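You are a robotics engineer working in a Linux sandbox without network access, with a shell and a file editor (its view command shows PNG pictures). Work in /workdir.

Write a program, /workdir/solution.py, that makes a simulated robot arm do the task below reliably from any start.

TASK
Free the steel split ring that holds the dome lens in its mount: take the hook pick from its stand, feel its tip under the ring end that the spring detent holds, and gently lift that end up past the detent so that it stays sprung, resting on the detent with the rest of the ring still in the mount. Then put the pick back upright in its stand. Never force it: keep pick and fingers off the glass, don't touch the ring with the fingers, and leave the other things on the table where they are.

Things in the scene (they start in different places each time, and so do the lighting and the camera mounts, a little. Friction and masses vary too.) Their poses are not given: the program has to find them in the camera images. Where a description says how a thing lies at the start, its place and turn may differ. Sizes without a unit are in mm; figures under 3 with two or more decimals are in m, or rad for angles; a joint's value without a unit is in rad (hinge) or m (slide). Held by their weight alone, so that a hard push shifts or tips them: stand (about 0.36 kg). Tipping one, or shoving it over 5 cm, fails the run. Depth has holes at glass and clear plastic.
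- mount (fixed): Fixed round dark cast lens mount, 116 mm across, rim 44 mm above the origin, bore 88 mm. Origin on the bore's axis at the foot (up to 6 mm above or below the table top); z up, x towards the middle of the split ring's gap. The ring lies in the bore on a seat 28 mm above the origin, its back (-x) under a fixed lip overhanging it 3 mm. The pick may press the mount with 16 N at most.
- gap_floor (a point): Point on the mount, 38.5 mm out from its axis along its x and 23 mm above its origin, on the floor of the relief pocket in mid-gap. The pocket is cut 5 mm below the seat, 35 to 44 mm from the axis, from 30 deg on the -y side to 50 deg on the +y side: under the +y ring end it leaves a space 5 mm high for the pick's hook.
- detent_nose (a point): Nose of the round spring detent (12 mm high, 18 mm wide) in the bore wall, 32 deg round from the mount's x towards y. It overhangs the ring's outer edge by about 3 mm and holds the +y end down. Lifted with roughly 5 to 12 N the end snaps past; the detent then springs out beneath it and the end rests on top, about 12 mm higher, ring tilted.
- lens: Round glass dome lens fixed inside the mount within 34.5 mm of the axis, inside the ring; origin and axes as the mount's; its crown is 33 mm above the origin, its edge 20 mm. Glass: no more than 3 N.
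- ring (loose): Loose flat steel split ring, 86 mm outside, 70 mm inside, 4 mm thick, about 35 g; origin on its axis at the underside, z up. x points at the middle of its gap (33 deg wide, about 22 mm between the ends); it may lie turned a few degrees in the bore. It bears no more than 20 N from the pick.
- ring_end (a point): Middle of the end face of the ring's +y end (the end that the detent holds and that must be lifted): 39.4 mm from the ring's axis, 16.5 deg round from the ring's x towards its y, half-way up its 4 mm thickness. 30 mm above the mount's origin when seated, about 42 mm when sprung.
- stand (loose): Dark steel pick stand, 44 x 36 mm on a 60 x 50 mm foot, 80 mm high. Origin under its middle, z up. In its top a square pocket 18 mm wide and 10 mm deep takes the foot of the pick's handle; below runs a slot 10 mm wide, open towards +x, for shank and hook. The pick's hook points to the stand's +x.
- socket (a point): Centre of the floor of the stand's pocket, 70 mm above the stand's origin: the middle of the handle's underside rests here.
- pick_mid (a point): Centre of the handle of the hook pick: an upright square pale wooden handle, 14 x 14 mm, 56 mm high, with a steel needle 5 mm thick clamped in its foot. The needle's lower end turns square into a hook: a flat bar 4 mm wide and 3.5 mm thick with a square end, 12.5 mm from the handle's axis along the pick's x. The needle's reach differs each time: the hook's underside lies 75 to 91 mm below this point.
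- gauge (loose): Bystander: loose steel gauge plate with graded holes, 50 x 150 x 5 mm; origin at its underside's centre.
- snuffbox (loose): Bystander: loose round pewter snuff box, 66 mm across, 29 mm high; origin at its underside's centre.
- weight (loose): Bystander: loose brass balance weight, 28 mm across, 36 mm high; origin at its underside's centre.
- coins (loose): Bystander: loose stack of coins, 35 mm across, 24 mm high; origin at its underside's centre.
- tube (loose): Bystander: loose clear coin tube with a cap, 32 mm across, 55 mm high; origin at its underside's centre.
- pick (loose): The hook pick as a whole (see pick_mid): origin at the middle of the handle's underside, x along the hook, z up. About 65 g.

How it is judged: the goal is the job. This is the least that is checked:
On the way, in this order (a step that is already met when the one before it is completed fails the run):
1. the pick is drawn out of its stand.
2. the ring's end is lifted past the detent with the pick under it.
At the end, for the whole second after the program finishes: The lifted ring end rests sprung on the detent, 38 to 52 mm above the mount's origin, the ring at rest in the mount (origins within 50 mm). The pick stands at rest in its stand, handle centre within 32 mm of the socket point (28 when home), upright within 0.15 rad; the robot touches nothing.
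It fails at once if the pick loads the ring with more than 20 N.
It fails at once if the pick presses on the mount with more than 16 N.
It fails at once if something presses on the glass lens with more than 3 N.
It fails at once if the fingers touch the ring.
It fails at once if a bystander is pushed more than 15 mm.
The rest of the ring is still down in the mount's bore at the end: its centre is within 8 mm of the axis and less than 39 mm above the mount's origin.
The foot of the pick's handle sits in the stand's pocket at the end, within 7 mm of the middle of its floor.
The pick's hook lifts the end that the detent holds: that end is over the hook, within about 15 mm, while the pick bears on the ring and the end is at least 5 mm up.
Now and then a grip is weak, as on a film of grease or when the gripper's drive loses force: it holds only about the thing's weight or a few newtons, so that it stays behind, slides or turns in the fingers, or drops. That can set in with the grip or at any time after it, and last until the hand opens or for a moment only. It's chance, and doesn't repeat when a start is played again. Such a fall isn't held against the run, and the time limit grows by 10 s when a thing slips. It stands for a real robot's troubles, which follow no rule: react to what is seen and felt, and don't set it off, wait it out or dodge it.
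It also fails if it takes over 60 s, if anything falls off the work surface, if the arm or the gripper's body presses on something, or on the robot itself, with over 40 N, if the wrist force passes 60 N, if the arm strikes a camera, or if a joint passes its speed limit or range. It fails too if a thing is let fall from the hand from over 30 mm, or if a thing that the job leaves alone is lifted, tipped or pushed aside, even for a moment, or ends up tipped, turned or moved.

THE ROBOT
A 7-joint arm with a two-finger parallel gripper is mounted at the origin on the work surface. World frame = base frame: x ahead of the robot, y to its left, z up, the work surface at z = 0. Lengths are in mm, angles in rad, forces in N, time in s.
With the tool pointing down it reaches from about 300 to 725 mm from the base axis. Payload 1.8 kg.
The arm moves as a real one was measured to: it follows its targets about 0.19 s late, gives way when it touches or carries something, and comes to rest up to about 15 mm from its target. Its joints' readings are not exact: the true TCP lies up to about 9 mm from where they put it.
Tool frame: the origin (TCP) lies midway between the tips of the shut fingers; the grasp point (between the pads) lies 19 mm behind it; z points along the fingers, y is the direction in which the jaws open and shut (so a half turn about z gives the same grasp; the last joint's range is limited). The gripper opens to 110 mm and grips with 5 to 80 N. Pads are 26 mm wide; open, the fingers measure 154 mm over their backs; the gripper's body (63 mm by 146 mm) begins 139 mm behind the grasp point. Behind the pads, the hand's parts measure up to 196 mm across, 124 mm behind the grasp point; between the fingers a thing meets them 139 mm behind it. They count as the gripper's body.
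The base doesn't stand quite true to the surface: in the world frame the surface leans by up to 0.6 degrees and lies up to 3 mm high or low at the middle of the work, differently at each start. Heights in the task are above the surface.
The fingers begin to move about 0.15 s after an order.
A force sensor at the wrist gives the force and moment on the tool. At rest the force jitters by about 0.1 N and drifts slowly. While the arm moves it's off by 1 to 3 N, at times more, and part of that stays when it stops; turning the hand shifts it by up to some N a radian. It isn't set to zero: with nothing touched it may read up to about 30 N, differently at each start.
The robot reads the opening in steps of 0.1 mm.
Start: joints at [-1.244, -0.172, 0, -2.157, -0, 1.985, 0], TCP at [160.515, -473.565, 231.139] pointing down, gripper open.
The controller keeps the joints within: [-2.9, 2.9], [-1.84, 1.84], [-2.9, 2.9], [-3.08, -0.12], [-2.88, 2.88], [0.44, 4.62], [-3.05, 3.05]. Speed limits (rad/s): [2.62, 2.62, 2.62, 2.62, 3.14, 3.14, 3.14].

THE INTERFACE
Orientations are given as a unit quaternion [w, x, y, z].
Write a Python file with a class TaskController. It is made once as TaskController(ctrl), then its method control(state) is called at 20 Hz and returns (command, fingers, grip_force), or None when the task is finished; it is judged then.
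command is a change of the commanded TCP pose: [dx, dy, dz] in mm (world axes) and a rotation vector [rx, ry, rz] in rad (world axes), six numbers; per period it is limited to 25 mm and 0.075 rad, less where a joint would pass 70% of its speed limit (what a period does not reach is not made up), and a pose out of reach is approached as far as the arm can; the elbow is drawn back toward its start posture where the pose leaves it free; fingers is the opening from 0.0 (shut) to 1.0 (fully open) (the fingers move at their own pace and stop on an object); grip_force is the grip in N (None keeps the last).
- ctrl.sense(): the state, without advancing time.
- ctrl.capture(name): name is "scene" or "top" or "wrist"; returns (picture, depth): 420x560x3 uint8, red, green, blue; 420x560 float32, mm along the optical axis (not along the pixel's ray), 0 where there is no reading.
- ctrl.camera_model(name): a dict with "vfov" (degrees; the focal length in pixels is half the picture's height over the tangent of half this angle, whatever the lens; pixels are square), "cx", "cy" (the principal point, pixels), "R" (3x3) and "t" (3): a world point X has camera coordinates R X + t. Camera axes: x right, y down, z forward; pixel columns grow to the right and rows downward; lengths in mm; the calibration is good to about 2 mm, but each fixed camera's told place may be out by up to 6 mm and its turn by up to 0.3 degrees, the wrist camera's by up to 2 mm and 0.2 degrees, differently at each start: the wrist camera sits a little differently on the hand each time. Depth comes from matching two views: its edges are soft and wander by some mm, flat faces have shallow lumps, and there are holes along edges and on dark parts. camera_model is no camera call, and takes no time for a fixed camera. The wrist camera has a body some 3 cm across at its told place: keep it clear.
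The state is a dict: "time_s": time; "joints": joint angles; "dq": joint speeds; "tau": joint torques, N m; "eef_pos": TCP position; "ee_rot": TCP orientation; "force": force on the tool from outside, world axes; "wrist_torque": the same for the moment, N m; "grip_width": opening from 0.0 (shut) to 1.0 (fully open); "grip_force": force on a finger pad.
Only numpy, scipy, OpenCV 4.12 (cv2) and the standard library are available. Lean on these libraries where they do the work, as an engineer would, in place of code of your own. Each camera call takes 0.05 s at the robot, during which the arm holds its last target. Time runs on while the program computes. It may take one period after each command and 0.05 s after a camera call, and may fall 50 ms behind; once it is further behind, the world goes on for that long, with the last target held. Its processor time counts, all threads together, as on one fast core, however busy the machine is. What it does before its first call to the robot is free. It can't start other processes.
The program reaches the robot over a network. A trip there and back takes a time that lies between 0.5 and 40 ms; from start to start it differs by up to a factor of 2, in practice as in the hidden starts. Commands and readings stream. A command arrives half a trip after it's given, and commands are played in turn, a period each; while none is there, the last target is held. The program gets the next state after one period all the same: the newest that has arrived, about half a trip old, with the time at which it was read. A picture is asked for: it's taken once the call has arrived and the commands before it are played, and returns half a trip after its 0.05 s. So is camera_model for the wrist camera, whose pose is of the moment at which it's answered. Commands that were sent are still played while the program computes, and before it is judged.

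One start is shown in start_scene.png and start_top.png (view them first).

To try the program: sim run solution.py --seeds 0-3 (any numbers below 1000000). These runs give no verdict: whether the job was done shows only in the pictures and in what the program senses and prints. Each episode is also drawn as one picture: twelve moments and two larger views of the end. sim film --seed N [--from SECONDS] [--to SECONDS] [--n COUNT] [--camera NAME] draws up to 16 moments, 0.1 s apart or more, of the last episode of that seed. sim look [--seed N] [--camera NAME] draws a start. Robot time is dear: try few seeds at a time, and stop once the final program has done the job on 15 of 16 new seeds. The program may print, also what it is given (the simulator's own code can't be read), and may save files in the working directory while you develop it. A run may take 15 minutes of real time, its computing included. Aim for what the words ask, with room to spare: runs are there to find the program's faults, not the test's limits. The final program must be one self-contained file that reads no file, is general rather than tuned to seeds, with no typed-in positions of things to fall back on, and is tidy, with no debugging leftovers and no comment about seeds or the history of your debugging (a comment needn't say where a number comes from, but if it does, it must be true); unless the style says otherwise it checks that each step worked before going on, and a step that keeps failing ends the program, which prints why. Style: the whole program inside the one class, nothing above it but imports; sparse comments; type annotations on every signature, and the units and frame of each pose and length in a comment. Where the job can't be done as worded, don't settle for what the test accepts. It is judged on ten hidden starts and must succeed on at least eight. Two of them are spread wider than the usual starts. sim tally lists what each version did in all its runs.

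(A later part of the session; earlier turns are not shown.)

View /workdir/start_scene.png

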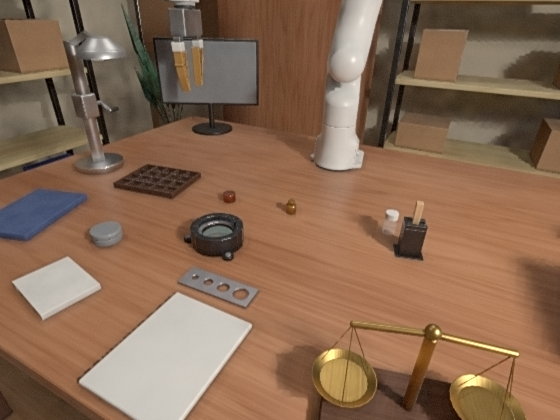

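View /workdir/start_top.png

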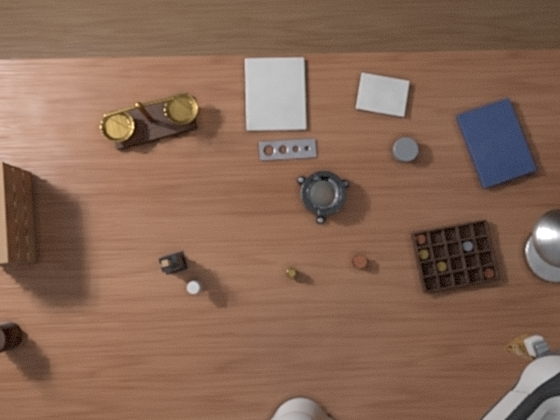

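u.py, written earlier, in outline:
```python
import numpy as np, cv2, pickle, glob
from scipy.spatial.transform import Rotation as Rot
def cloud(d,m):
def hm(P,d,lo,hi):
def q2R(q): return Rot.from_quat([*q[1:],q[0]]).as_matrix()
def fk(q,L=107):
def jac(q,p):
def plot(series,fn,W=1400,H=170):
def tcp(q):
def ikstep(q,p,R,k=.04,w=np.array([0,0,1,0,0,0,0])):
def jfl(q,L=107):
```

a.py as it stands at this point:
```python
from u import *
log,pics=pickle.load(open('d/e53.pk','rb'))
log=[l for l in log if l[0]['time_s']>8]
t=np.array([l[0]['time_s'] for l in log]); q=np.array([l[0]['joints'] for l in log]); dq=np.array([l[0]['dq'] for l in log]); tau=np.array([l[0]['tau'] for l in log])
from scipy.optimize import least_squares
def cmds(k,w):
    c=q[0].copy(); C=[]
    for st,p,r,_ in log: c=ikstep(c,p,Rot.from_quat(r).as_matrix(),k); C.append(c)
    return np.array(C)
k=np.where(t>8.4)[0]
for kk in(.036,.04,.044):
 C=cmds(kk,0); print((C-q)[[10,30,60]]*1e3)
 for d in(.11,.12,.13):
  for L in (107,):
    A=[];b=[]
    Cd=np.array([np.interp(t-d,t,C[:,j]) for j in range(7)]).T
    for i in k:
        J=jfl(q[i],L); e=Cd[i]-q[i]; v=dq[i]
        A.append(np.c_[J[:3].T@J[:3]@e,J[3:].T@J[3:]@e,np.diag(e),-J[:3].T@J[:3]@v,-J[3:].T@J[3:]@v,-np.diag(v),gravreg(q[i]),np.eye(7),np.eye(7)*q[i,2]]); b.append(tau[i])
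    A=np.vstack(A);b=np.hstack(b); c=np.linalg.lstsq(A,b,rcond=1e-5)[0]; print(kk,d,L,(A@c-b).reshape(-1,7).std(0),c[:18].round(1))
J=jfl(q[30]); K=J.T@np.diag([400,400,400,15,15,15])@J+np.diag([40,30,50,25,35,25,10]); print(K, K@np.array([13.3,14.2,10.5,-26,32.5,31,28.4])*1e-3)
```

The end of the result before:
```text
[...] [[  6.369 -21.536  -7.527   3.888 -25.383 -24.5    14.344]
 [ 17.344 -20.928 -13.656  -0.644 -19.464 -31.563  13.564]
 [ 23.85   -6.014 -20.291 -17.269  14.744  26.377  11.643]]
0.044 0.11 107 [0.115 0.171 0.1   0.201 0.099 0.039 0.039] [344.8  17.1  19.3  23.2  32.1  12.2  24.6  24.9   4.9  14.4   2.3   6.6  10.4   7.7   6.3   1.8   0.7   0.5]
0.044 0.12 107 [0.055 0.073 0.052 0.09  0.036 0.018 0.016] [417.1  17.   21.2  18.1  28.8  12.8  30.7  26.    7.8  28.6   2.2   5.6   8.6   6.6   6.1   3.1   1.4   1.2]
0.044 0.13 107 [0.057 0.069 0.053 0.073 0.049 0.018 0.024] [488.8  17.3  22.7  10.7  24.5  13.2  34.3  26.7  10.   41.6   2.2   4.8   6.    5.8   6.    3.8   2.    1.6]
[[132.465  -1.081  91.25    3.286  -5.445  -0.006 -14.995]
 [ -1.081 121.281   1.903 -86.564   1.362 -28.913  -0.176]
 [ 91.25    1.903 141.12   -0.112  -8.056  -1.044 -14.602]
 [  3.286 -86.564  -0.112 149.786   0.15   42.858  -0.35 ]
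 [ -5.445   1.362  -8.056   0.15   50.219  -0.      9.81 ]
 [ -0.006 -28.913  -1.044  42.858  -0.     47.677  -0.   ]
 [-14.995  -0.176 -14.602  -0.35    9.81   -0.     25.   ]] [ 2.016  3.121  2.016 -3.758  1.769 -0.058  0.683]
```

```bash
cd /workdir; cat >> u.py <<'E'
def gains(q):
    J=jfl(q)
    return J.T@np.diag([400,400,400,15,15,15])@J+np.diag([40,30,50,25,35,25,10]), J.T@np.diag([37,37,37,2,2,2])@J+np.diag([4,6,5,5,3,2,1])
E
cat > a.py <<'E'
from u import *
S=[]
for f,t0,off in(('e53',6,[0,0,0]),('e58',9,[15,30,0])):
  log,pics=pickle.load(open(f'd/{f}.pk','rb'))
  log=[l for l in log if l[0]['time_s']>t0]
  t=np.array([l[0]['time_s'] for l in log]); q=np.array([l[0]['joints'] for l in log]); dq=np.array([l[0]['dq'] for l in log]); tau=np.array([l[0]['tau'] for l in log])
  c=q[0].copy(); C=[]
  for st,p,r,_ in log: c=ikstep(c,p-off,Rot.from_quat(r).as_matrix(),.036); C.append(c)
  C=np.array(C); Cd=np.array([np.interp(t-.125,t,C[:,j]) for j in range(7)]).T
  T=np.array([gains(q[i])[0]@(Cd[i]-q[i])-gains(q[i])[1]@dq[i] for i in range(len(t))])
  v=np.gradient(q,t,axis=0); k=t>t0+1
  for j in range(7):
    P=k&(v[:,j]>.004);N=k&(v[:,j]<-.004); Z=k&(abs(v[:,j])<.001)
    f_=lambda m: np.percentile(T[m,j],[10,50,90]) if m.sum() else None
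    print(f,j+1,'+',f_(P),'-',f_(N),'stuck',(T[Z,j].min().round(2),T[Z,j].max().round(2)) if Z.any() else None)
  # gravity-free measured
  if f=='e53': plot([(f'j{j+1}',t,np.c_[T[:,j],np.clip(v[:,j]*20,-1,1),tau[:,j]-tau[:,j].mean()]) for j in range(7)],'pics/a.png')
E
python3 a.py
```

View /workdir/pics/a.png

```text
e53 1 + [-1.114 -0.805  0.103] - [-1.43  -0.738 -0.546] stuck (np.float64(-2.66), np.float64(-0.54))
e53 2 + [-0.296 -0.02   1.095] - [-2.258 -1.782 -0.692] stuck (np.float64(-1.8), np.float64(-0.04))
e53 3 + None - [0.708 1.72  2.341] stuck (np.float64(1.1), np.float64(2.46))
e53 4 + [0.01  0.498 0.642] - [-2.222 -0.922 -0.623] stuck (np.float64(-0.97), np.float64(0.41))
e53 5 + [1.227 1.274 1.343] - [-0.536 -0.29  -0.127] stuck (np.float64(0.31), np.float64(1.27))
e53 6 + [0.54  0.687 0.732] - [-1.101 -0.932 -0.904] stuck (np.float64(-0.93), np.float64(0.59))
e53 7 + [0.172 0.266 0.309] - [-0.47  -0.416 -0.328] stuck (np.float64(-0.41), np.float64(0.27))
e58 1 + None - [-0.05   0.195  0.486] stuck (np.float64(-0.17), np.float64(0.28))
e58 2 + [-0.482 -0.267  0.3  ] - [-1.167 -1.129 -1.064] stuck (np.float64(-1.15), np.float64(1.08))
e58 3 + [0.35  0.667 0.893] - None stuck (np.float64(0.67), np.float64(1.13))
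e58 4 + [0.52  0.625 0.67 ] - [-1.087 -0.928  0.133] stuck (np.float64(-1.09), np.float64(0.64))
e58 5 + None - None stuck (np.float64(-0.64), np.float64(0.75))
e58 6 + [0.719 0.807 0.841] - None stuck (np.float64(0.13), np.float64(0.75))
e58 7 + [0.376 0.383 0.392] - None stuck (np.float64(0.02), np.float64(0.39))
```

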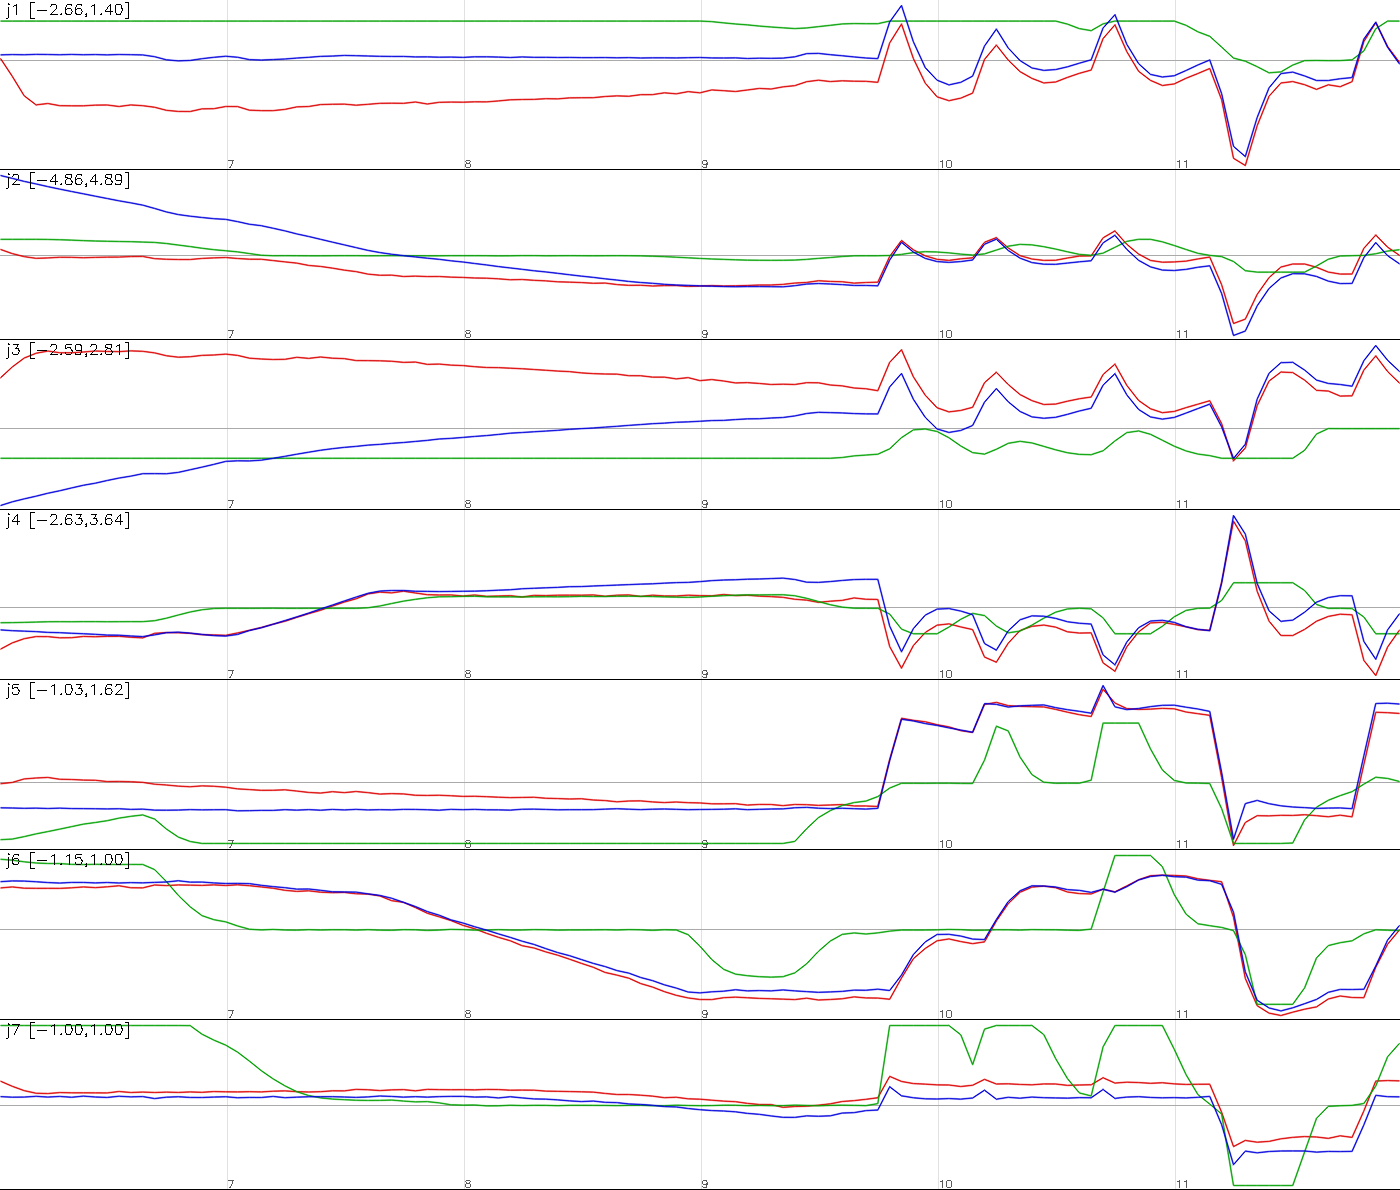

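```bash
cd /workdir; cat > armsim.py <<'E'
from u import *
def mass(q):
    T,ax,o=fk(q); o=o/1e3; M=np.eye(7)*np.array([.2,.2,.2,.2,.08,.08,.08])
    tip=o[6]+ax[6]*.17
    for m,p,n in[(3.2,o[2]*.8+o[1]*.2,3),(3.6,o[3]*.9+o[4]*.1,4),(1.2,o[4]*.7+o[3]*.3,5),(1.7,(o[5]+o[6])/2,6),(1.8,tip,7)]:
        J=np.zeros((3,7)); J[:,:n]=np.cross(ax[:n],p-o[:n]).T; M+=m*J.T@J
    return M
class Arm:
    def __init__(s,q,rng,fs=None):
        s.q=q.copy(); s.c=q.copy(); s.v=np.zeros(7); s.p,s.R=tcp(q); s.hist=[q.copy()]*4; s.t=0; s.rng=rng
        s.f=np.array([.95,1,.85,.8,.78,.76,.34])*rng.uniform(.85,1.15,7); s.b=rng.normal(0,1,7)*[.1,.6,.1,.3,.05,.08,.02]; s.d=rng.uniform(.09,.12); s.ext=lambda p,v:np.zeros(3); s.F=np.zeros(3)
    def state(s):
        p,R=tcp(s.q+s.rng.normal(0,2e-5,7)); x=Rot.from_matrix(R).as_quat()
        return dict(time_s=s.t,joints=s.q.copy(),dq=s.v+s.rng.normal(0,.0015,7),eef_pos=p,ee_rot=x[[3,0,1,2]],force=s.F+s.rng.normal(0,.1,3),grip_width=1.,grip_force=0.,wrist_torque=np.zeros(3))
    def step(s,c):
        s.p=s.p+c[:3]; s.R=Rot.from_rotvec(c[3:]).as_matrix()@s.R; s.c=ikstep(s.c,s.p,s.R,.036); s.hist=s.hist[1:]+[s.c.copy()]
        K,D=gains(s.q); M=mass(s.q); h=.005; A=M+h*D; Ai=np.linalg.inv(A); P,R=tcp(s.q); P=P+R[:,2]*73; Jt=jac(s.q,P)[:3]; q0=s.q.copy(); lam=np.zeros(7)
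        for i in range(10):
            u=2+(i*h+h-s.d)/.05; a=int(np.floor(u)); a=max(a,0); c=s.hist[a]+(s.hist[a+1]-s.hist[a])*max(u-a,0)
            s.F=s.ext(P+Jt@(s.q-q0),Jt@s.v)
            v=Ai@(M@s.v+h*(K@(c-s.q)+s.b+Jt.T@s.F/1e3+lam))
            for it in range(3):
                for j in range(7):
                    n=min(max(lam[j]-v[j]/(h*Ai[j,j]),-s.f[j]),s.f[j]); v+=Ai[:,j]*h*(n-lam[j]); lam[j]=n
            s.v=v; s.q=s.q+h*v
        s.t+=.05
E
cat > tune.py <<'E'
from armsim import *
import sys
from multiprocessing import Pool
F=np.array([.95,1,.85,.8,.78,.76,.34])
def run(a):
    P,seed=a; rng=np.random.default_rng(seed); kp,ki,fc,fc13,w0,T,lead,pred,isat=P
    p0=np.array([rng.uniform(400,630),rng.uniform(-200,250),140]); R0=(Rot.from_euler('z',rng.uniform(-2,2))*Rot.from_euler('x',np.pi)).as_matrix()
    q=np.array([0,0,rng.uniform(-.25,.25),-2,0,2,0.])
    for i in range(3): q=ikstep(q,p0,R0,0)
    arm=Arm(q,rng); pc,Rc=arm.p.copy(),arm.R.copy(); I=np.zeros(7)
    def seg(d,T,h):
        u=np.linspace(0,1,int(T*20)+1); return list(np.diff(u*u*(3-2*u))[:,None]*d)+[np.zeros(3)]*int(h*20)
    y=R0[:,1]; x=R0[:,0]; z=np.array([0,0,1.])
    V=seg(-20*z+20*x,.6,.8)+seg(2*y-1.5*x,.3,.6)+seg(-25*z,1.8,.4)+seg(1*z,.2,.3)+seg(10*y,1.2,.3)+seg(15*z,1.5,.3)+seg(-10*y,1,.5)
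    pd=p0.copy(); out=[]; nul=0
    f=F*np.array([fc13,fc,fc13,fc,fc,fc,fc])
    for d in V:
        st=arm.state(); p=st['eef_pos']; R=q2R(st['ee_rot']); q=st['joints']; pd=pd+d
        J=jac(q,p); J[:3]/=1e3; Ji=np.linalg.pinv(J); K,D=gains(q)
        out.append(np.r_[p+R[:,2]*73-pd-R0[:,2]*73,pd])
        vd=Ji@np.r_[d/50,0,0,0]
        out_=out
        ref=np.array(out[max(-len(out),-3)][3:])
        e=Ji@np.r_[(ref-p)/1e3,Rot.from_matrix(R0@R.T).as_rotvec()]
        ep=Ji@np.r_[(pd-p)/1e3,Rot.from_matrix(R0@R.T).as_rotvec()]-Ji@J@st['dq']*pred
        nul+=.3*((st['dq']-Ji@J@st['dq'])-nul)
        w=vd+ep/T+nul
        I+=ki*.05*(K@np.clip(e,-isat,isat))
        tq=f*np.tanh(w/w0)+I+lead*D@vd
        u=J@(kp*ep+np.linalg.solve(K,tq))
        pn=pd+u[:3]*1e3; Rn=Rot.from_rotvec(u[3:]).as_matrix()@R0
        c=np.r_[pn-pc,Rot.from_matrix(Rn@Rc.T).as_rotvec()]; c*=min(1,24/np.linalg.norm(c[:3]),.07/np.linalg.norm(c[3:])); pc=pc+c[:3]; Rc=Rot.from_rotvec(c[3:]).as_matrix()@Rc
        arm.step(c)
    out=np.array(out); e=out[2:,:3]+out[2:,3:]-out[:-2,3:]
    return e@np.c_[x,y,z]
def cost(P,pool,n=8):
    E=np.array(pool.map(run,[(P,s) for s in range(n)]))[:,24:]
    return np.sqrt((E**2).sum(2).mean())+.15*np.linalg.norm(E,axis=2).max(1).mean()+2*np.sqrt((np.diff(E,axis=1)**2).sum(2).mean()),E
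if __name__=='__main__':
    pool=Pool(4); P=np.array([.4,1.5,.8,.5,.006,.3,.8,.1,.003]); best,E=cost(P,pool); print(best,abs(E).max((0,1))); rng=np.random.default_rng(0)
    for it in range(150):
        Q=P*np.exp(rng.normal(0,.25,9)*(rng.random(9)<.4)); c,E=cost(Q,pool)
        if c<best: best=c;P=Q; print(it,round(c,3),P.round(4).tolist(),abs(E).max((0,1)),E.std((0,1)),flush=True)
    c,E=cost(P,pool,16); print(c,abs(E).max((0,1)))
    plot([(f's{i}',np.arange(E.shape[1])*.05,E[i]) for i in range(8,16)],'pics/a.png',H=130)
E
export OMP_NUM_THREADS=1 OPENBLAS_NUM_THREADS=1; time python3 tune.py
```

View /workdir/pics/a.png

```text
2.3218581140315515 [2.47  3.702 3.825]
0 1.73 [0.4, 1.5, 0.9389, 0.5, 0.0052, 0.3, 1.1083, 0.1, 0.003] [1.58  2.561 2.963] [0.369 0.619 0.54 ]
5 1.707 [0.3723, 1.5, 0.9389, 0.416, 0.0052, 0.3, 1.1083, 0.0864, 0.003] [1.659 2.319 2.846] [0.371 0.632 0.528]
6 1.703 [0.2121, 1.6521, 0.9389, 0.416, 0.0052, 0.3155, 1.3184, 0.0864, 0.0043] [1.487 2.546 1.639] [0.362 0.666 0.494]
8 1.677 [0.2121, 1.5103, 0.9389, 0.4048, 0.0043, 0.3155, 1.3184, 0.0864, 0.0043] [1.561 2.401 1.94 ] [0.357 0.638 0.504]
9 1.625 [0.2121, 1.5103, 0.9389, 0.4048, 0.0043, 0.3155, 1.3184, 0.1087, 0.0056] [1.439 2.433 1.586] [0.355 0.601 0.49 ]
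10 1.62 [0.2121, 1.1637, 0.9389, 0.4048, 0.0038, 0.3155, 1.3184, 0.1087, 0.0061] [1.46  2.443 2.226] [0.364 0.585 0.509]
17 1.599 [0.2121, 1.1637, 0.9389, 0.3458, 0.0038, 0.3498, 1.2342, 0.1087, 0.0083] [1.439 2.265 1.685] [0.373 0.574 0.525]
21 1.596 [0.2121, 1.1637, 0.9937, 0.3458, 0.0029, 0.3498, 0.9938, 0.112, 0.0083] [1.55  2.101 1.763] [0.379 0.517 0.539]
26 1.595 [0.277, 1.1637, 0.9937, 0.3458, 0.0027, 0.3498, 0.9938, 0.0904, 0.0079] [1.588 1.81  1.727] [0.373 0.526 0.506]
34 1.576 [0.2922, 1.4153, 0.9937, 0.3458, 0.0027, 0.3482, 0.9938, 0.0765, 0.0074] [1.678 1.798 1.576] [0.374 0.527 0.484]
43 1.567 [0.2922, 1.4153, 0.9937, 0.3458, 0.0027, 0.448, 0.9938, 0.0765, 0.0086] [1.82  1.723 1.677] [0.368 0.526 0.501]
44 1.561 [0.2876, 1.4153, 0.9937, 0.3458, 0.0027, 0.448, 0.9938, 0.0813, 0.0086] [1.804 1.723 1.677] [0.364 0.523 0.503]
47 1.555 [0.2876, 1.6101, 0.9683, 0.3458, 0.0027, 0.448, 0.9938, 0.0813, 0.0151] [1.763 1.904 2.16 ] [0.35  0.514 0.532]
53 1.531 [0.2916, 1.6101, 0.9683, 0.3458, 0.0024, 0.3015, 0.9938, 0.0669, 0.0182] [1.758 1.675 2.154] [0.365 0.499 0.5  ]
64 1.519 [0.261, 1.1404, 0.9683, 0.3458, 0.0028, 0.2797, 1.2438, 0.0669, 0.0156] [1.862 1.677 1.698] [0.381 0.503 0.463]
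70 1.497 [0.261, 1.1404, 0.9683, 0.3458, 0.0035, 0.2308, 1.2438, 0.0838, 0.0117] [1.779 1.58  1.71 ] [0.355 0.489 0.454]
76 1.487 [0.261, 1.2636, 0.9683, 0.3458, 0.0035, 0.2308, 1.2127, 0.0838, 0.0117] [1.773 1.561 1.664] [0.351 0.482 0.457]
110 1.473 [0.261, 1.2636, 0.9683, 0.3254, 0.0035, 0.2308, 1.2127, 0.121, 0.0117] [1.585 1.681 1.7  ] [0.345 0.469 0.449]
131 1.468 [0.261, 1.8192, 0.9683, 0.2869, 0.0035, 0.2308, 1.2282, 0.1261, 0.0117] [1.789 1.72  1.872] [0.33  0.471 0.44 ]
133 1.46 [0.261, 1.8192, 0.9683, 0.2869, 0.0035, 0.27, 1.2282, 0.1261, 0.009] [1.733 1.628 1.799] [0.328 0.477 0.451]
145 1.453 [0.261, 1.713, 0.9683, 0.2495, 0.0035, 0.27, 1.2282, 0.1466, 0.009] [1.724 1.886 1.651] [0.342 0.469 0.436]
1.6658761542790341 [2.277 3.969 1.709]

real	2m6.138s
user	8m16.815s
sys	0m0.287s
```

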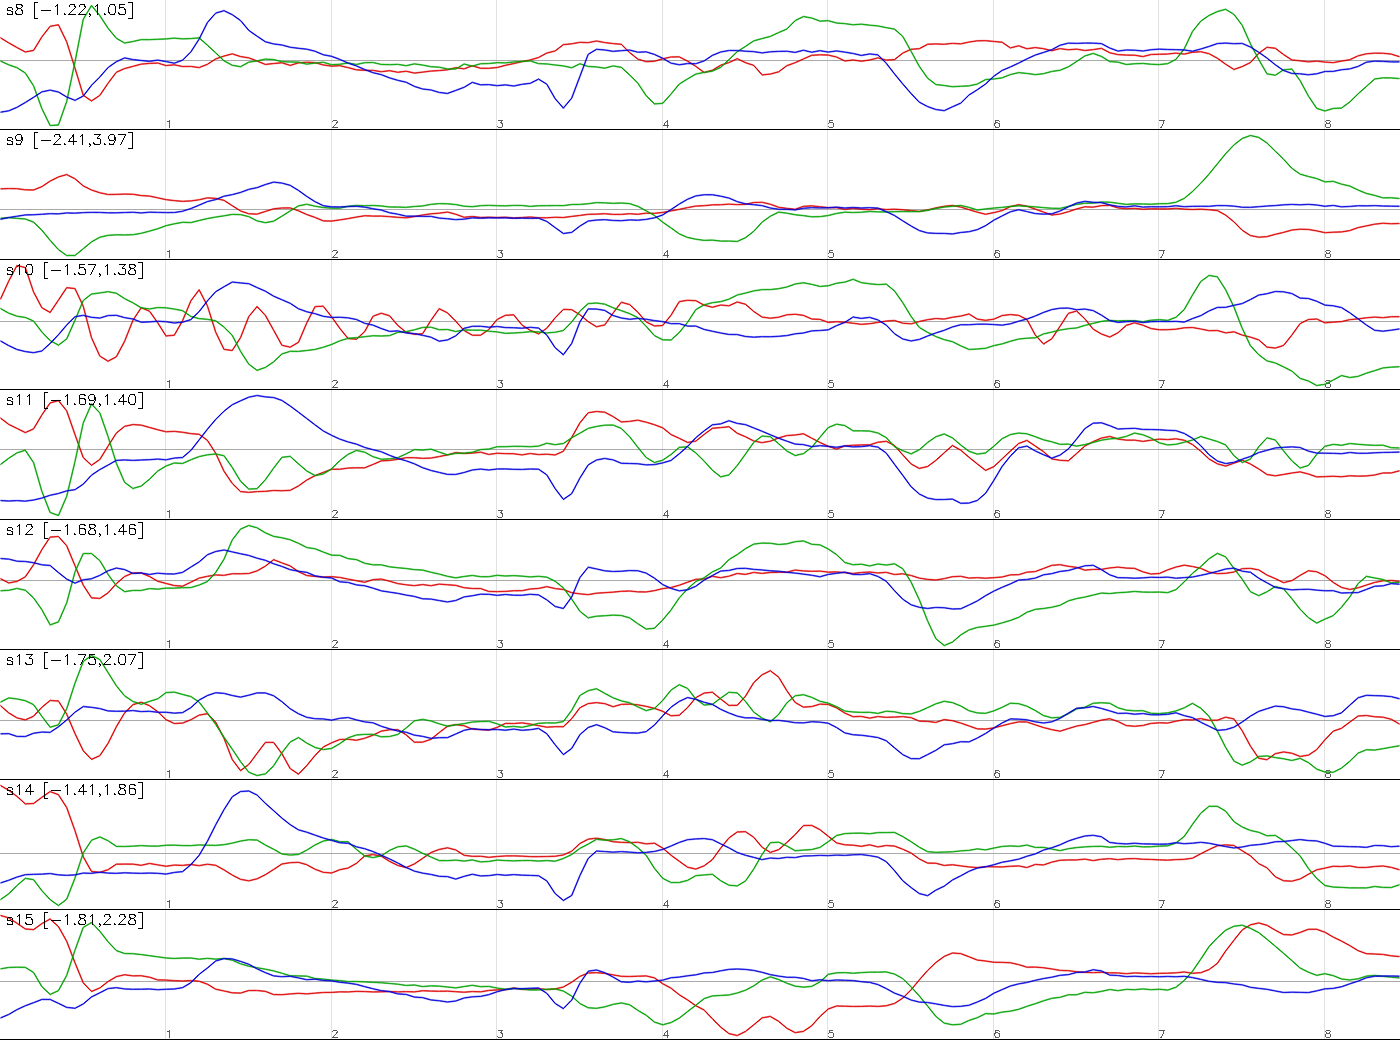

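```bash
cd /workdir; cat >> u.py <<'E'
def proj(X,m):
    f=210/np.tan(np.radians(m['vfov'])/2); c=X@m['R'].T+m['t']
    return (c[...,0]/c[...,2]*f+m['cx']).astype('f4'),(c[...,1]/c[...,2]*f+m['cy']).astype('f4')
def ortho(im,m,c,half,n=400,interp=cv2.INTER_CUBIC):
    a=np.linspace(half,-half,n); X=np.stack([*np.meshgrid(c[0]+a,c[1]+a,indexing='ij'),np.full((n,n),c[2])],-1)
    return cv2.remap(im,*proj(X,m),interp)
E
cat > a.py <<'E'
from u import *
log,pics=pickle.load(open('d/e58.pk','rb')); A=[];B=[]
for n,(im,d),m,st in pics:
    P=cloud(d,m)
    if n=='S':
        k=(d>0)&(abs(P[...,2]-91)<4)&(np.hypot(P[...,0]-596,P[...,1]-259)<50); c=np.median(P[k],0); H=hm(P,d,60,145); half=40
    else:
        k=(d>0)&(abs(P[...,2]-49)<4)&(np.hypot(P[...,0]-579,P[...,1]+149)<75); c=P[k].mean(0); H=hm(P,d,20,55); half=65
    print(c)
    A.append(ortho(im[...,::-1].copy(),m,c,half,360)); B.append(ortho(H,m,c,half,360,cv2.INTER_NEAREST))
cv2.imwrite('pics/a.png',np.vstack([np.hstack(A),np.hstack(B)]))
E
python3 a.py
```

View /workdir/pics/a.png

```text
[607.07  252.94   89.699]
[608.782 253.042  89.419]
[605.604 263.891  89.219]
[ 581.681 -157.546   46.233]
[ 583.546 -155.561   46.18 ]
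```

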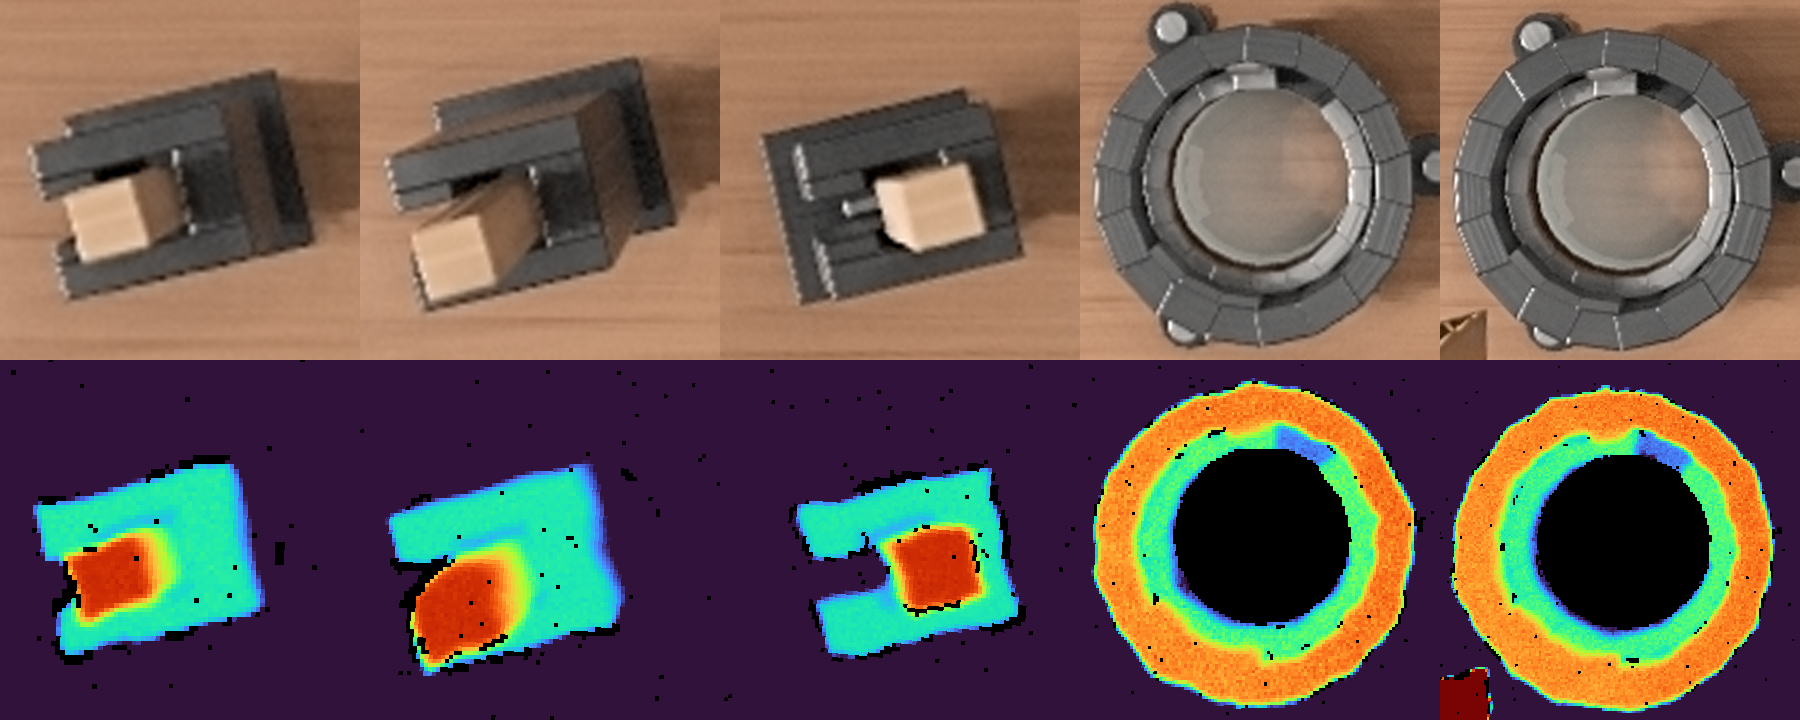

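```bash
cd /workdir; cat > solution.py <<'E'
from __future__ import annotations

from collections import deque
from types import SimpleNamespace
from typing import Any, Callable, Generator

import cv2
import numpy as np
from scipy import optimize, special
from scipy.spatial.transform import Rotation


class TaskController:
    DT = 0.05
    UP = np.array([0.0, 0.0, 1.0])
    LINKS = ((0, 333, 0), (0, 0, -1), (0, 316, 1), (82.5, 0, 1), (-82.5, 384, -1), (0, 0, 1), (88, 0, 1))
    FLANGE = 107.0
    K_TASK = np.diag([400.0] * 3 + [15.0] * 3)
    D_TASK = np.diag([37.0] * 3 + [2.0] * 3)
    K_JOINT = np.diag([40.0, 30, 50, 25, 35, 25, 10])
    D_JOINT = np.diag([4.0, 6, 5, 5, 3, 2, 1])
    FRICTION = np.array([0.28, 0.9, 0.25, 0.72, 0.7, 0.68, 0.3])
    GRIP = 60.0

    class Failure(Exception):
        pass

    def __init__(self, ctrl: Any) -> None:
        self.ctrl = ctrl
        self.read(ctrl.sense())
        self.goal = self.pos.copy()
        x_axis = self.rot.apply([1.0, 0, 0])
        self.yaw = float(np.arctan2(x_axis[1], x_axis[0]))
        self.lean = np.zeros(3)
        self.sent = (self.pos.copy(), self.rot)
        self.goals = deque([(self.goal, self.goal_rot())] * 3, maxlen=3)
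        self.bias = np.zeros(6)
        self.elbow_rate = np.zeros(7)
        self.push = np.zeros(3)
        self.soft = np.zeros((3, 3))
        self.forces = deque([self.force], maxlen=4)
        self.opening = 1.0
        self.job = self.run()

    def control(self, state: dict) -> tuple[np.ndarray, float, float] | None:
        self.read(state)
        self.forces.append(self.force)
        try:
            next(self.job)
        except StopIteration:
            return None
        except self.Failure as reason:
            print(f"Stopped: {reason}")
            return None
        return self.servo(), self.opening, self.GRIP

    def read(self, state: dict) -> None:
        self.state = state
        self.pos = np.array(state["eef_pos"], float)
        self.rot = Rotation.from_quat(np.roll(state["ee_rot"], -1))
        self.force = np.array(state["force"], float)

    # ---- arm

    def goal_rot(self) -> Rotation:
        return Rotation.from_rotvec(self.lean) * Rotation.from_euler("xz", [np.pi, self.yaw])

    def jacobians(self) -> tuple[np.ndarray, np.ndarray]:
        frame, axes, origins = np.eye(4), [], []
        for (a, d, twist), q in zip(self.LINKS, self.state["joints"]):
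            ca, sa, c, s = 1 - abs(twist), twist, np.cos(q), np.sin(q)
            frame = frame @ [[c, -s, 0, a], [s * ca, c * ca, -sa, -d * sa], [s * sa, c * sa, ca, d * ca], [0, 0, 0, 1]]
            axes.append(frame[:3, 2])
            origins.append(frame[:3, 3])
        axes, origins = np.array(axes), np.array(origins)
        tcp, flange = (np.vstack([np.cross(axes, point - origins).T / 1e3, axes.T])
                       for point in (self.pos, origins[-1] + self.FLANGE * axes[-1]))
        return tcp, flange

    @staticmethod
    def twist(to: tuple[np.ndarray, Rotation], start: tuple[np.ndarray, Rotation]) -> np.ndarray:
        return np.r_[(to[0] - start[0]) / 1e3, (to[1] * start[1].inv()).as_rotvec()]

    def servo(self) -> np.ndarray:
        jac, flange = self.jacobians()
        inverse = np.linalg.pinv(jac)
        stiffness = flange.T @ self.K_TASK @ flange + self.K_JOINT
        damping = flange.T @ self.D_TASK @ flange + self.D_JOINT
        goal, here = (self.goal.copy(), self.goal_rot()), (self.pos, self.rot)
        rate = inverse @ self.twist(goal, self.goals[-1]) / self.DT
        self.goals.append(goal)
        moving = inverse @ jac @ self.state["dq"]
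        self.elbow_rate += 0.3 * (self.state["dq"] - moving - self.elbow_rate)
        error = inverse @ self.twist(goal, here) - 0.13 * moving
        calm = np.exp(-(max(np.abs(rate).max(), np.abs(moving).max()) / 0.2) ** 2)
        drift = jac @ np.clip(inverse @ self.twist(self.goals[0], here), -0.009, 0.009)
        drift[:3] -= self.soft @ drift[:3]
        self.bias += 1.7 * self.DT * calm * drift
        wanted = rate + error / 0.27 + self.elbow_rate
        torque = self.FRICTION * np.tanh(wanted / 0.005) + damping @ rate + jac[:3].T @ self.push
        offset = self.bias + jac @ (0.25 * error + np.linalg.solve(stiffness, torque))
        step = self.twist((goal[0] + 1e3 * offset[:3], Rotation.from_rotvec(offset[3:]) * goal[1]), self.sent)
        step /= max(1.0, np.linalg.norm(step[:3]) / 0.024, np.linalg.norm(step[3:]) / 0.073,
                    np.abs(inverse @ step).max() / 0.075)
        step[:3] *= 1e3
        self.sent = (self.sent[0] + step[:3], Rotation.from_rotvec(step[3:]) * self.sent[1])
        return step

    def wait(self, seconds: float) -> Generator:
        for _ in range(round(seconds / self.DT)):
            yield

    def settle(self, tolerance: float = 0.7, timeout: float = 1.2) -> Generator:
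        good = 0
        for _ in range(round(timeout / self.DT)):
            error = self.twist((self.goal, self.goal_rot()), (self.pos, self.rot))
            near = 1e3 * np.linalg.norm(error[:3]) < tolerance and np.linalg.norm(error[3:]) < 0.008 * tolerance
            good = good + 1 if near else 0
            if good >= 3:
                return
            yield

    def move(self, target: np.ndarray, yaw: float | None = None, speed: float = 350.0,
             lean: np.ndarray | None = None) -> Generator:
        start, end = (np.r_[np.hypot(*p[:2]), np.arctan2(p[1], p[0]), p[2], y, n] for p, y, n in (
            (self.goal, self.yaw, self.lean),
            (target, self.yaw if yaw is None else yaw, self.lean if lean is None else lean)))
        span = end - start
        length = np.linalg.norm([span[0], span[1] * max(start[0], end[0]), span[2]])
        seconds = max(length / speed, abs(span[3]) / 1.3, abs(span[3] - span[1]) / 1.3, 0.1)
        ramp = min(0.4, max(0.2, np.sqrt(length) / 25))
        count = int(np.ceil(max(seconds, ramp) / self.DT))
        profile = np.convolve(np.ones(count), np.hanning(round(ramp / self.DT) + 2)[1:-1])
        for share in np.cumsum(profile) / profile.sum():
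            radius, bearing, height, self.yaw, *lean_now = start + share * span
            self.goal = np.array([radius * np.cos(bearing), radius * np.sin(bearing), height])
            self.lean = np.array(lean_now)
            yield

    def feel(self, direction: np.ndarray, distance: float, speed: float, limit: float) -> Generator:
        start, zero = self.goal.copy(), np.mean(self.forces, 0)
        for travel in np.r_[np.arange(0, distance, speed * self.DT), [distance] * 4]:
            self.goal = start + travel * direction
            yield
            if -(self.force - zero) @ direction > limit:
                self.goal = self.goal + direction * ((self.pos - self.goal) @ direction)
                return True
        return False

    # ---- vision

    def look(self, name: str = "wrist") -> SimpleNamespace:
        picture, depth = self.ctrl.capture(name)
        model = self.ctrl.camera_model(name)
        self.read(self.ctrl.sense())
        rows, cols = np.indices(depth.shape, np.float32)
        focal = depth.shape[0] / 2 / np.tan(np.radians(model["vfov"]) / 2)
        rot, shift = np.array(model["R"]), np.array(model["t"])
        rays = np.dstack([(cols - model["cx"]) / focal, (rows - model["cy"]) / focal, np.ones_like(rows)])
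        points = (rays * np.where(depth > 0, depth, np.nan)[..., None] - shift) @ rot
        sample = points[::6, ::6].reshape(-1, 3)
        sample = sample[np.abs(sample[:, 2]) < 30]
        plane = np.array([0.0, 0.0, np.median(sample[:, 2])])
        design = np.c_[sample[:, :2], np.ones(len(sample))]
        for band in (10, 6, 4, 3, 2.5):
            inside = np.abs(design @ plane - sample[:, 2]) < band
            plane = np.linalg.lstsq(design[inside], sample[inside, 2], rcond=None)[0]
        height = (points[..., 2] - points[..., :2] @ plane[:2] - plane[2]).astype(np.float32)
        return SimpleNamespace(picture=picture, points=points, height=height, plane=plane, rot=rot, shift=shift,
                               focal=focal, centre=(model["cx"], model["cy"]), eye=-rot.T @ shift,
                               lean=np.array([plane[1], -plane[0], 0.0]), tcp=self.pos, tool=self.rot)

    @staticmethod
    def above(view: SimpleNamespace, xy: np.ndarray, height: float) -> np.ndarray:
        return np.concatenate([xy, (xy @ view.plane[:2] + view.plane[2] + height)[..., None]], -1)

    @staticmethod
    def sample(view: SimpleNamespace, image: np.ndarray, points: np.ndarray) -> np.ndarray:
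        seen = points @ view.rot.T + view.shift
        pixels = (seen[..., :2] / seen[..., 2:] * view.focal + view.centre).astype(np.float32)
        return cv2.remap(image, pixels, None, cv2.INTER_LINEAR, borderMode=cv2.BORDER_REPLICATE)

    @staticmethod
    def grid(half: float, cell: float) -> np.ndarray:
        ticks = cell * np.arange(-round(half / cell), round(half / cell) + 1)
        return np.dstack(np.meshgrid(ticks, ticks, indexing="ij"))

    @staticmethod
    def heading(angle: float | np.ndarray) -> np.ndarray:
        return np.stack([np.cos(angle), np.sin(angle)], -1)

    def survey(self) -> tuple[np.ndarray, np.ndarray]:
        view = self.look("top")
        cells = self.grid(800, 4)[200:]
        radius = np.linalg.norm(self.grid(80, 4), axis=2)
        reachable = np.abs(np.linalg.norm(cells, axis=2) - 515) < 235

        def share(mask: np.ndarray, level: float, inner: float, outer: float) -> np.ndarray:
            kernel = ((radius >= inner) & (radius <= outer)).astype(np.float32)
            flat = self.sample(view, mask.astype(np.float32), self.above(view, cells, level))
            return cv2.filter2D(flat, -1, kernel / kernel.sum())

        height = view.height
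        mount = (share((height > 28) & (height < 60), 44, 44, 55) * share(np.isnan(height), 30, 0, 28)
                 * share(height < 25, 44, 68, 80))
        stand = (share((height > 62) & (height < 140), 80, 0, 18) * share(~(height > 62), 80, 40, 70) ** 2
                 * np.minimum(1, 10 * share((height > 92) & (height < 140), 110, 0, 18)))
        found = []
        for name, score in (("mount", mount * reachable), ("stand", stand * reachable)):
            if score.max() < 0.35:
                raise self.Failure(f"the top camera shows no {name}")
            best = np.unravel_index(score.argmax(), score.shape)
            peak = (score > 0.9 * score.max()) & (np.linalg.norm(cells - cells[best], axis=2) < 25)
            found.append(cells[peak].mean(0))
        return found[0], found[1]

    def find_mount(self, view: SimpleNamespace, near: np.ndarray) -> SimpleNamespace:
        height = view.height
        window = np.linalg.norm(view.points[..., :2] - near, axis=2) < 85
        upper = height[window & (height > 34) & (height < 56)]
        if upper.size < 500:
            raise self.Failure("the wrist camera does not see the mount")
        rim = float(np.median(upper[upper > np.percentile(upper, 80) - 4]))
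        on_rim = np.where(height < rim + 12, np.clip((height - rim + 6) / 2, -1, 1), 0).astype(np.float32)
        radius = np.linalg.norm(self.grid(66, 1), axis=2)
        kernel = np.where((radius > 44) & (radius < 58), 1.0, np.where((radius > 37) & (radius < 65), -1.0, 0))
        cells = near + self.grid(90, 1)
        flat = self.sample(view, on_rim, self.above(view, cells, rim))
        score = cv2.matchTemplate(flat, kernel.astype(np.float32), cv2.TM_CCORR)
        centre = cells[66:, 66:][np.unravel_index(score.argmax(), score.shape)]

        # Centre on the rim's outer and inner edges.
        spokes = self.heading(np.radians(np.arange(0, 360, 3.0)))
        for _ in range(2):
            rows, gaps = [], []
            for edge, sign in ((58.0, 1), (44.0, -1)):
                radii = edge + sign * np.arange(-4, 4.1, 0.5)
                cut = self.sample(view, on_rim, self.above(view, centre + spokes[:, None] * radii[:, None], rim))
                usable = (cut[:, 0] > 0.8) & (cut[:, -1] < -0.8)
                rows.append(np.c_[spokes, np.full(len(spokes), sign)][usable])
                gaps.append(sign * 0.25 * cut.sum(1)[usable])
            design, gap = np.vstack(rows), np.concatenate(gaps)
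            if len(gap) < 60:
                raise self.Failure("too little of the mount's rim is in view")
            fit = optimize.least_squares(lambda p: design @ p - gap, np.zeros(3), loss="cauchy", f_scale=0.8)
            centre = centre + fit.x[:2]

        # The gap is where the ring's circle is low and dark.
        angles = np.radians(np.arange(0, 360, 0.5))
        circle = self.above(view, centre + self.heading(angles)[:, None] * np.arange(36.5, 40.1, 0.5)[:, None], rim - 12)
        depth = np.ma.median(np.ma.masked_invalid(self.sample(view, height, circle)), 1).filled(rim - 16) - rim
        low = np.where(depth < 10, np.clip((-depth - 12) / 9, 0, 1), 0)
        box = np.convolve(np.r_[low[-33:], low, low[:33]], np.ones(67) / 67, "valid")
        middle = int(box.argmax())
        grey = np.log(self.sample(view, view.picture, circle).mean((1, 2)) + 10)
        rise = sum(np.roll(grey, -k) - np.roll(grey, k) for k in (1, 2, 3, 4))
        tries = middle + np.arange(-8, 9)
        contrast = rise.take(tries + 33, mode="wrap") - rise.take(tries - 33, mode="wrap")
        gap_angle = np.radians(0.5 * tries[contrast.argmax()])
        return SimpleNamespace(rim=self.above(view, centre, rim), gap=gap_angle, lean=view.lean, level=rim,
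                               clarity=box.max(), dbg=(depth, grey, middle * .5, contrast.max(), fit.x, len(gap)))

    def find_stand(self, view: SimpleNamespace, near: np.ndarray) -> SimpleNamespace:
        height, xy = view.height, view.points[..., :2]
        window = np.linalg.norm(xy - near, axis=2) < 45
        top = window & (np.abs(height - 80) < 5)
        if top.sum() < 200:
            raise self.Failure("the wrist camera does not see the stand")
        level = float(np.median(height[top]))
        centre = np.array(cv2.minAreaRect(xy[top].astype(np.float32))[0])
        cells = self.grid(36, 1)
        solid = np.where(height < level + 5, np.clip((height - level + 6) / 3, -1, 1), 0).astype(np.float32)
        flat = self.sample(view, solid, self.above(view, centre + cells, level))

        def misfit(pose: np.ndarray) -> float:
            shifted = cells - pose[:2]
            x, y = shifted @ self.heading(pose[2] / 20), np.abs(shifted @ self.heading(pose[2] / 20 + np.pi / 2))
            inside = np.minimum.reduce([22 - np.abs(x), 18 - y, np.maximum(y - 5, -x), np.maximum(np.abs(x), y) - 9])
            return -float((flat * special.expit(inside / 0.6)).sum())

        start = min((np.array([0, 0, 20 * a]) for a in np.radians(np.arange(0, 360, 10))), key=misfit)
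        fit = optimize.minimize(misfit, start, method="Nelder-Mead", options={
            "initial_simplex": start + np.vstack([np.zeros(3), 1.5 * np.eye(3)]), "xatol": 0.05, "fatol": 0.2})
        centre = centre + fit.x[:2]
        tall = (np.linalg.norm(xy - centre, axis=2) < 20) & (np.abs(height - level - 46) < 5)
        handle = view.points[tall].mean(0) if tall.sum() > 60 else None
        return SimpleNamespace(top=self.above(view, centre, level), yaw=fit.x[2] / 20, lean=view.lean, handle=handle,
                               dbg=(level, fit.fun))

    # ---- job

    def reachable_yaw(self, yaw: float, place: np.ndarray) -> float:
        bearing = np.arctan2(place[1], place[0])
        return float(bearing + (yaw - bearing + np.pi) % (2 * np.pi) - np.pi)

    def hover(self, place: np.ndarray, height: float, yaw: float, ahead: float = 50.0) -> Generator:
        spot = place[:2] - ahead * self.heading(yaw) - 18 * self.heading(yaw - np.pi / 2)
        yield from self.move(np.r_[spot, height], yaw)
        yield from self.settle(2.5, 0.6)

    def run(self) -> Generator:
        mount_xy, stand_xy = self.survey()
        yield from self.hover(mount_xy, 175, self.reachable_yaw(np.arctan2(mount_xy[1], mount_xy[0]), mount_xy))
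        mount = self.find_mount(self.look(), mount_xy)
        yield from self.hover(stand_xy, 175, self.yaw)
        stand = self.find_stand(self.look(), stand_xy)
        print("mount", mount.rim, np.degrees(mount.gap), "stand", stand.top, np.degrees(stand.yaw))

        def cost(turn: float) -> float:
            wrist = [self.reachable_yaw(a + turn, p) - np.arctan2(p[1], p[0])
                     for a, p in ((stand.yaw, stand.top), (mount.gap + np.pi / 2, mount.rim))]
            return 100 * (np.abs(wrist).max() > 2.75) + abs(wrist[0]) + 2 * abs(wrist[0] - wrist[1]) + 10 * abs(np.cos(turn))
        turn = min(np.pi / 2 * np.arange(4), key=cost)
        print("turn", turn)
        yield from self.hover(stand.top, 165, self.reachable_yaw(stand.yaw + turn, stand.top), 30)
        stand = self.find_stand(self.look(), stand.top[:2])
        print("stand", stand.top, np.degrees(stand.yaw), stand.handle, stand.dbg)
        self.opening = 0.4
        up = Rotation.from_rotvec(stand.lean).apply(self.UP)
        yield from self.move(stand.handle + 15 * up, self.reachable_yaw(stand.yaw + turn, stand.top), lean=stand.lean)
        yield from self.settle(1.5)
        yield from self.move(stand.handle - 38 * up, speed=100)
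        yield from self.settle()
        self.look()
        self.opening = 0.0
        yield from self.wait(0.9)
        self.look()
        yield from self.move(self.goal + 100 * up, speed=120)
        yield from self.settle(2.0)
        self.look()
        up = Rotation.from_rotvec(mount.lean).apply(self.UP)
        spot = mount.rim + 51 * np.r_[self.heading(mount.gap), 0]
        yield from self.move(np.r_[spot[:2], self.goal[2]], self.reachable_yaw(mount.gap + np.pi / 2 + turn, spot), lean=mount.lean)
        yield from self.move(spot + 95 * up, speed=150)
        yield from self.settle()
        mount = self.find_mount(self.look(), mount.rim[:2])
        print("mount", mount.rim, np.degrees(mount.gap))
        spot = mount.rim + 51 * np.r_[self.heading(mount.gap), 0]
        yield from self.move(spot + 88 * up)
        yield from self.settle()
        print((yield from self.feel(-up, 30, 12, 1.2)), self.pos - spot)
        yield from self.wait(0.4)
        mount = self.find_mount(self.look(), mount.rim[:2])
        print("mount", mount.rim, np.degrees(mount.gap))
E
cat > dev_tail.py <<'E'


import pickle, time as _t, traceback
_Base = TaskController
class TaskController(_Base):
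    def __init__(s, ctrl):
        s.log=[]; s.shots=[]; s.id=round(abs(ctrl.sense()['force'][0])*10)
        np.set_printoptions(precision=2,suppress=True)
        outer=s
        class W:
            def sense(w): return ctrl.sense()
            def capture(w,n): w.a=ctrl.capture(n); return w.a
            def camera_model(w,n):
                m=ctrl.camera_model(n); outer.shots.append((n,w.a,m,ctrl.sense(),outer.where())); return m
        super().__init__(W())
    def where(s):
        g=s.job; n=[]
        while g is not None and hasattr(g,'gi_frame') and g.gi_frame: n.append(f'{g.gi_code.co_name}:{g.gi_frame.f_lineno}'); g=g.gi_yieldfrom
        return '/'.join(n)
    def control(s, st):
        try: r=super().control(st)
        except Exception: print(traceback.format_exc()); r=None
        s.log.append((st,s.goal.copy(),s.goal_rot().as_quat(),s.where(),s.sent[0].copy(),s.bias.copy(),s.push.copy()))
        if r is None or len(s.log)%40==0:
            with open(f'd/r{s.id}.pk','ab' if len(s.log)>40 else 'wb') as f:
                pickle.dump((s.log[getattr(s,'n',0):],s.shots),f); s.n=len(s.log); s.shots=[]
        if r is None: print('id',s.id)
        return r
E
cat >> u.py <<'E'
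def load(i):
    L=[];S=[]
    with open(f'd/r{i}.pk','rb') as f:
        while True:
            try: a,b=pickle.load(f); L+=a;S+=b
            except EOFError: return L,S
def fake(a,m,st):
    from solution import TaskController
    class C:
        def sense(s): return st
        def capture(s,n): return a
        def camera_model(s,n): return m
    return TaskController(C())
E
cat > a.py <<'E'
from u import *
import time
for f in sorted(glob.glob('d/g*')):
    o=pickle.load(open(f,'rb')); c=fake(*o['top'],o['st']); t=time.time(); print(c.survey(),time.time()-t)
log,pics=pickle.load(open('d/e58.pk','rb')); S=[]
for n,a,m,st in pics:
    c=fake(a,m,st); t=time.time(); v=c.look(); t1=time.time()
    if n=='S': r=c.find_stand(v,np.array([596,259.])); print(r.top,np.degrees(r.yaw),r.handle,r.dbg)
    else:
        r=c.find_mount(v,np.array([579,-149.])); print(r.rim,np.degrees(r.gap),r.level,r.clarity,r.dbg[2:]); S+=[('d',np.arange(720)/20,r.dbg[0]),('g',np.arange(720)/20,r.dbg[1])]
    print(t1-t,time.time()-t1)
plot(S,'pics/a.png')
E
export OMP_NUM_THREADS=1 OPENBLAS_NUM_THREADS=1; python3 a.py
```

```text
(array([ 578., -146.]), array([597.143, 260.   ])) 0.0593721866607666
(array([491.333, 180.667]), array([474.4,  55.2])) 0.04770827293395996
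(array([630. , -99.2]), array([434.286, 109.143])) 0.04575848579406738
(array([400., 200.]), array([ 409.455, -122.182])) 0.048726558685302734
[602.603 261.024  89.515] 103.01703603844358 [601.582 260.199 134.534] (79.81573486328125, np.float64(-673.5306642942841))
0.0225069522857666 0.02193760871887207
[601.64  262.134  89.162] 103.6207529665042 [601.507 260.993 134.555] (79.70038604736328, np.float64(-667.3090067531608))
0.010244131088256836 0.02177906036376953
[600.459 262.04   89.112] 102.5748341863485 [599.722 261.555 134.547] (79.6322021484375, np.float64(-556.0119870226625))
0.005093097686767578 0.022150278091430664
[ 580.062 -155.53    45.935] 333.5 39.16609573364258 0.8965984694103698 (334.5, np.float64(6.115869957606806), array([ 0.056,  0.092, -0.229]), 203)
0.009917259216308594 0.02150869369506836
[ 580.026 -153.221   45.878] 333.5 39.3120231628418 0.9002633463980547 (335.0, np.float64(6.1214840553669845), array([ 0.011,  0.003, -0.413]), 199)
0.008183479309082031 0.017321348190307617
```

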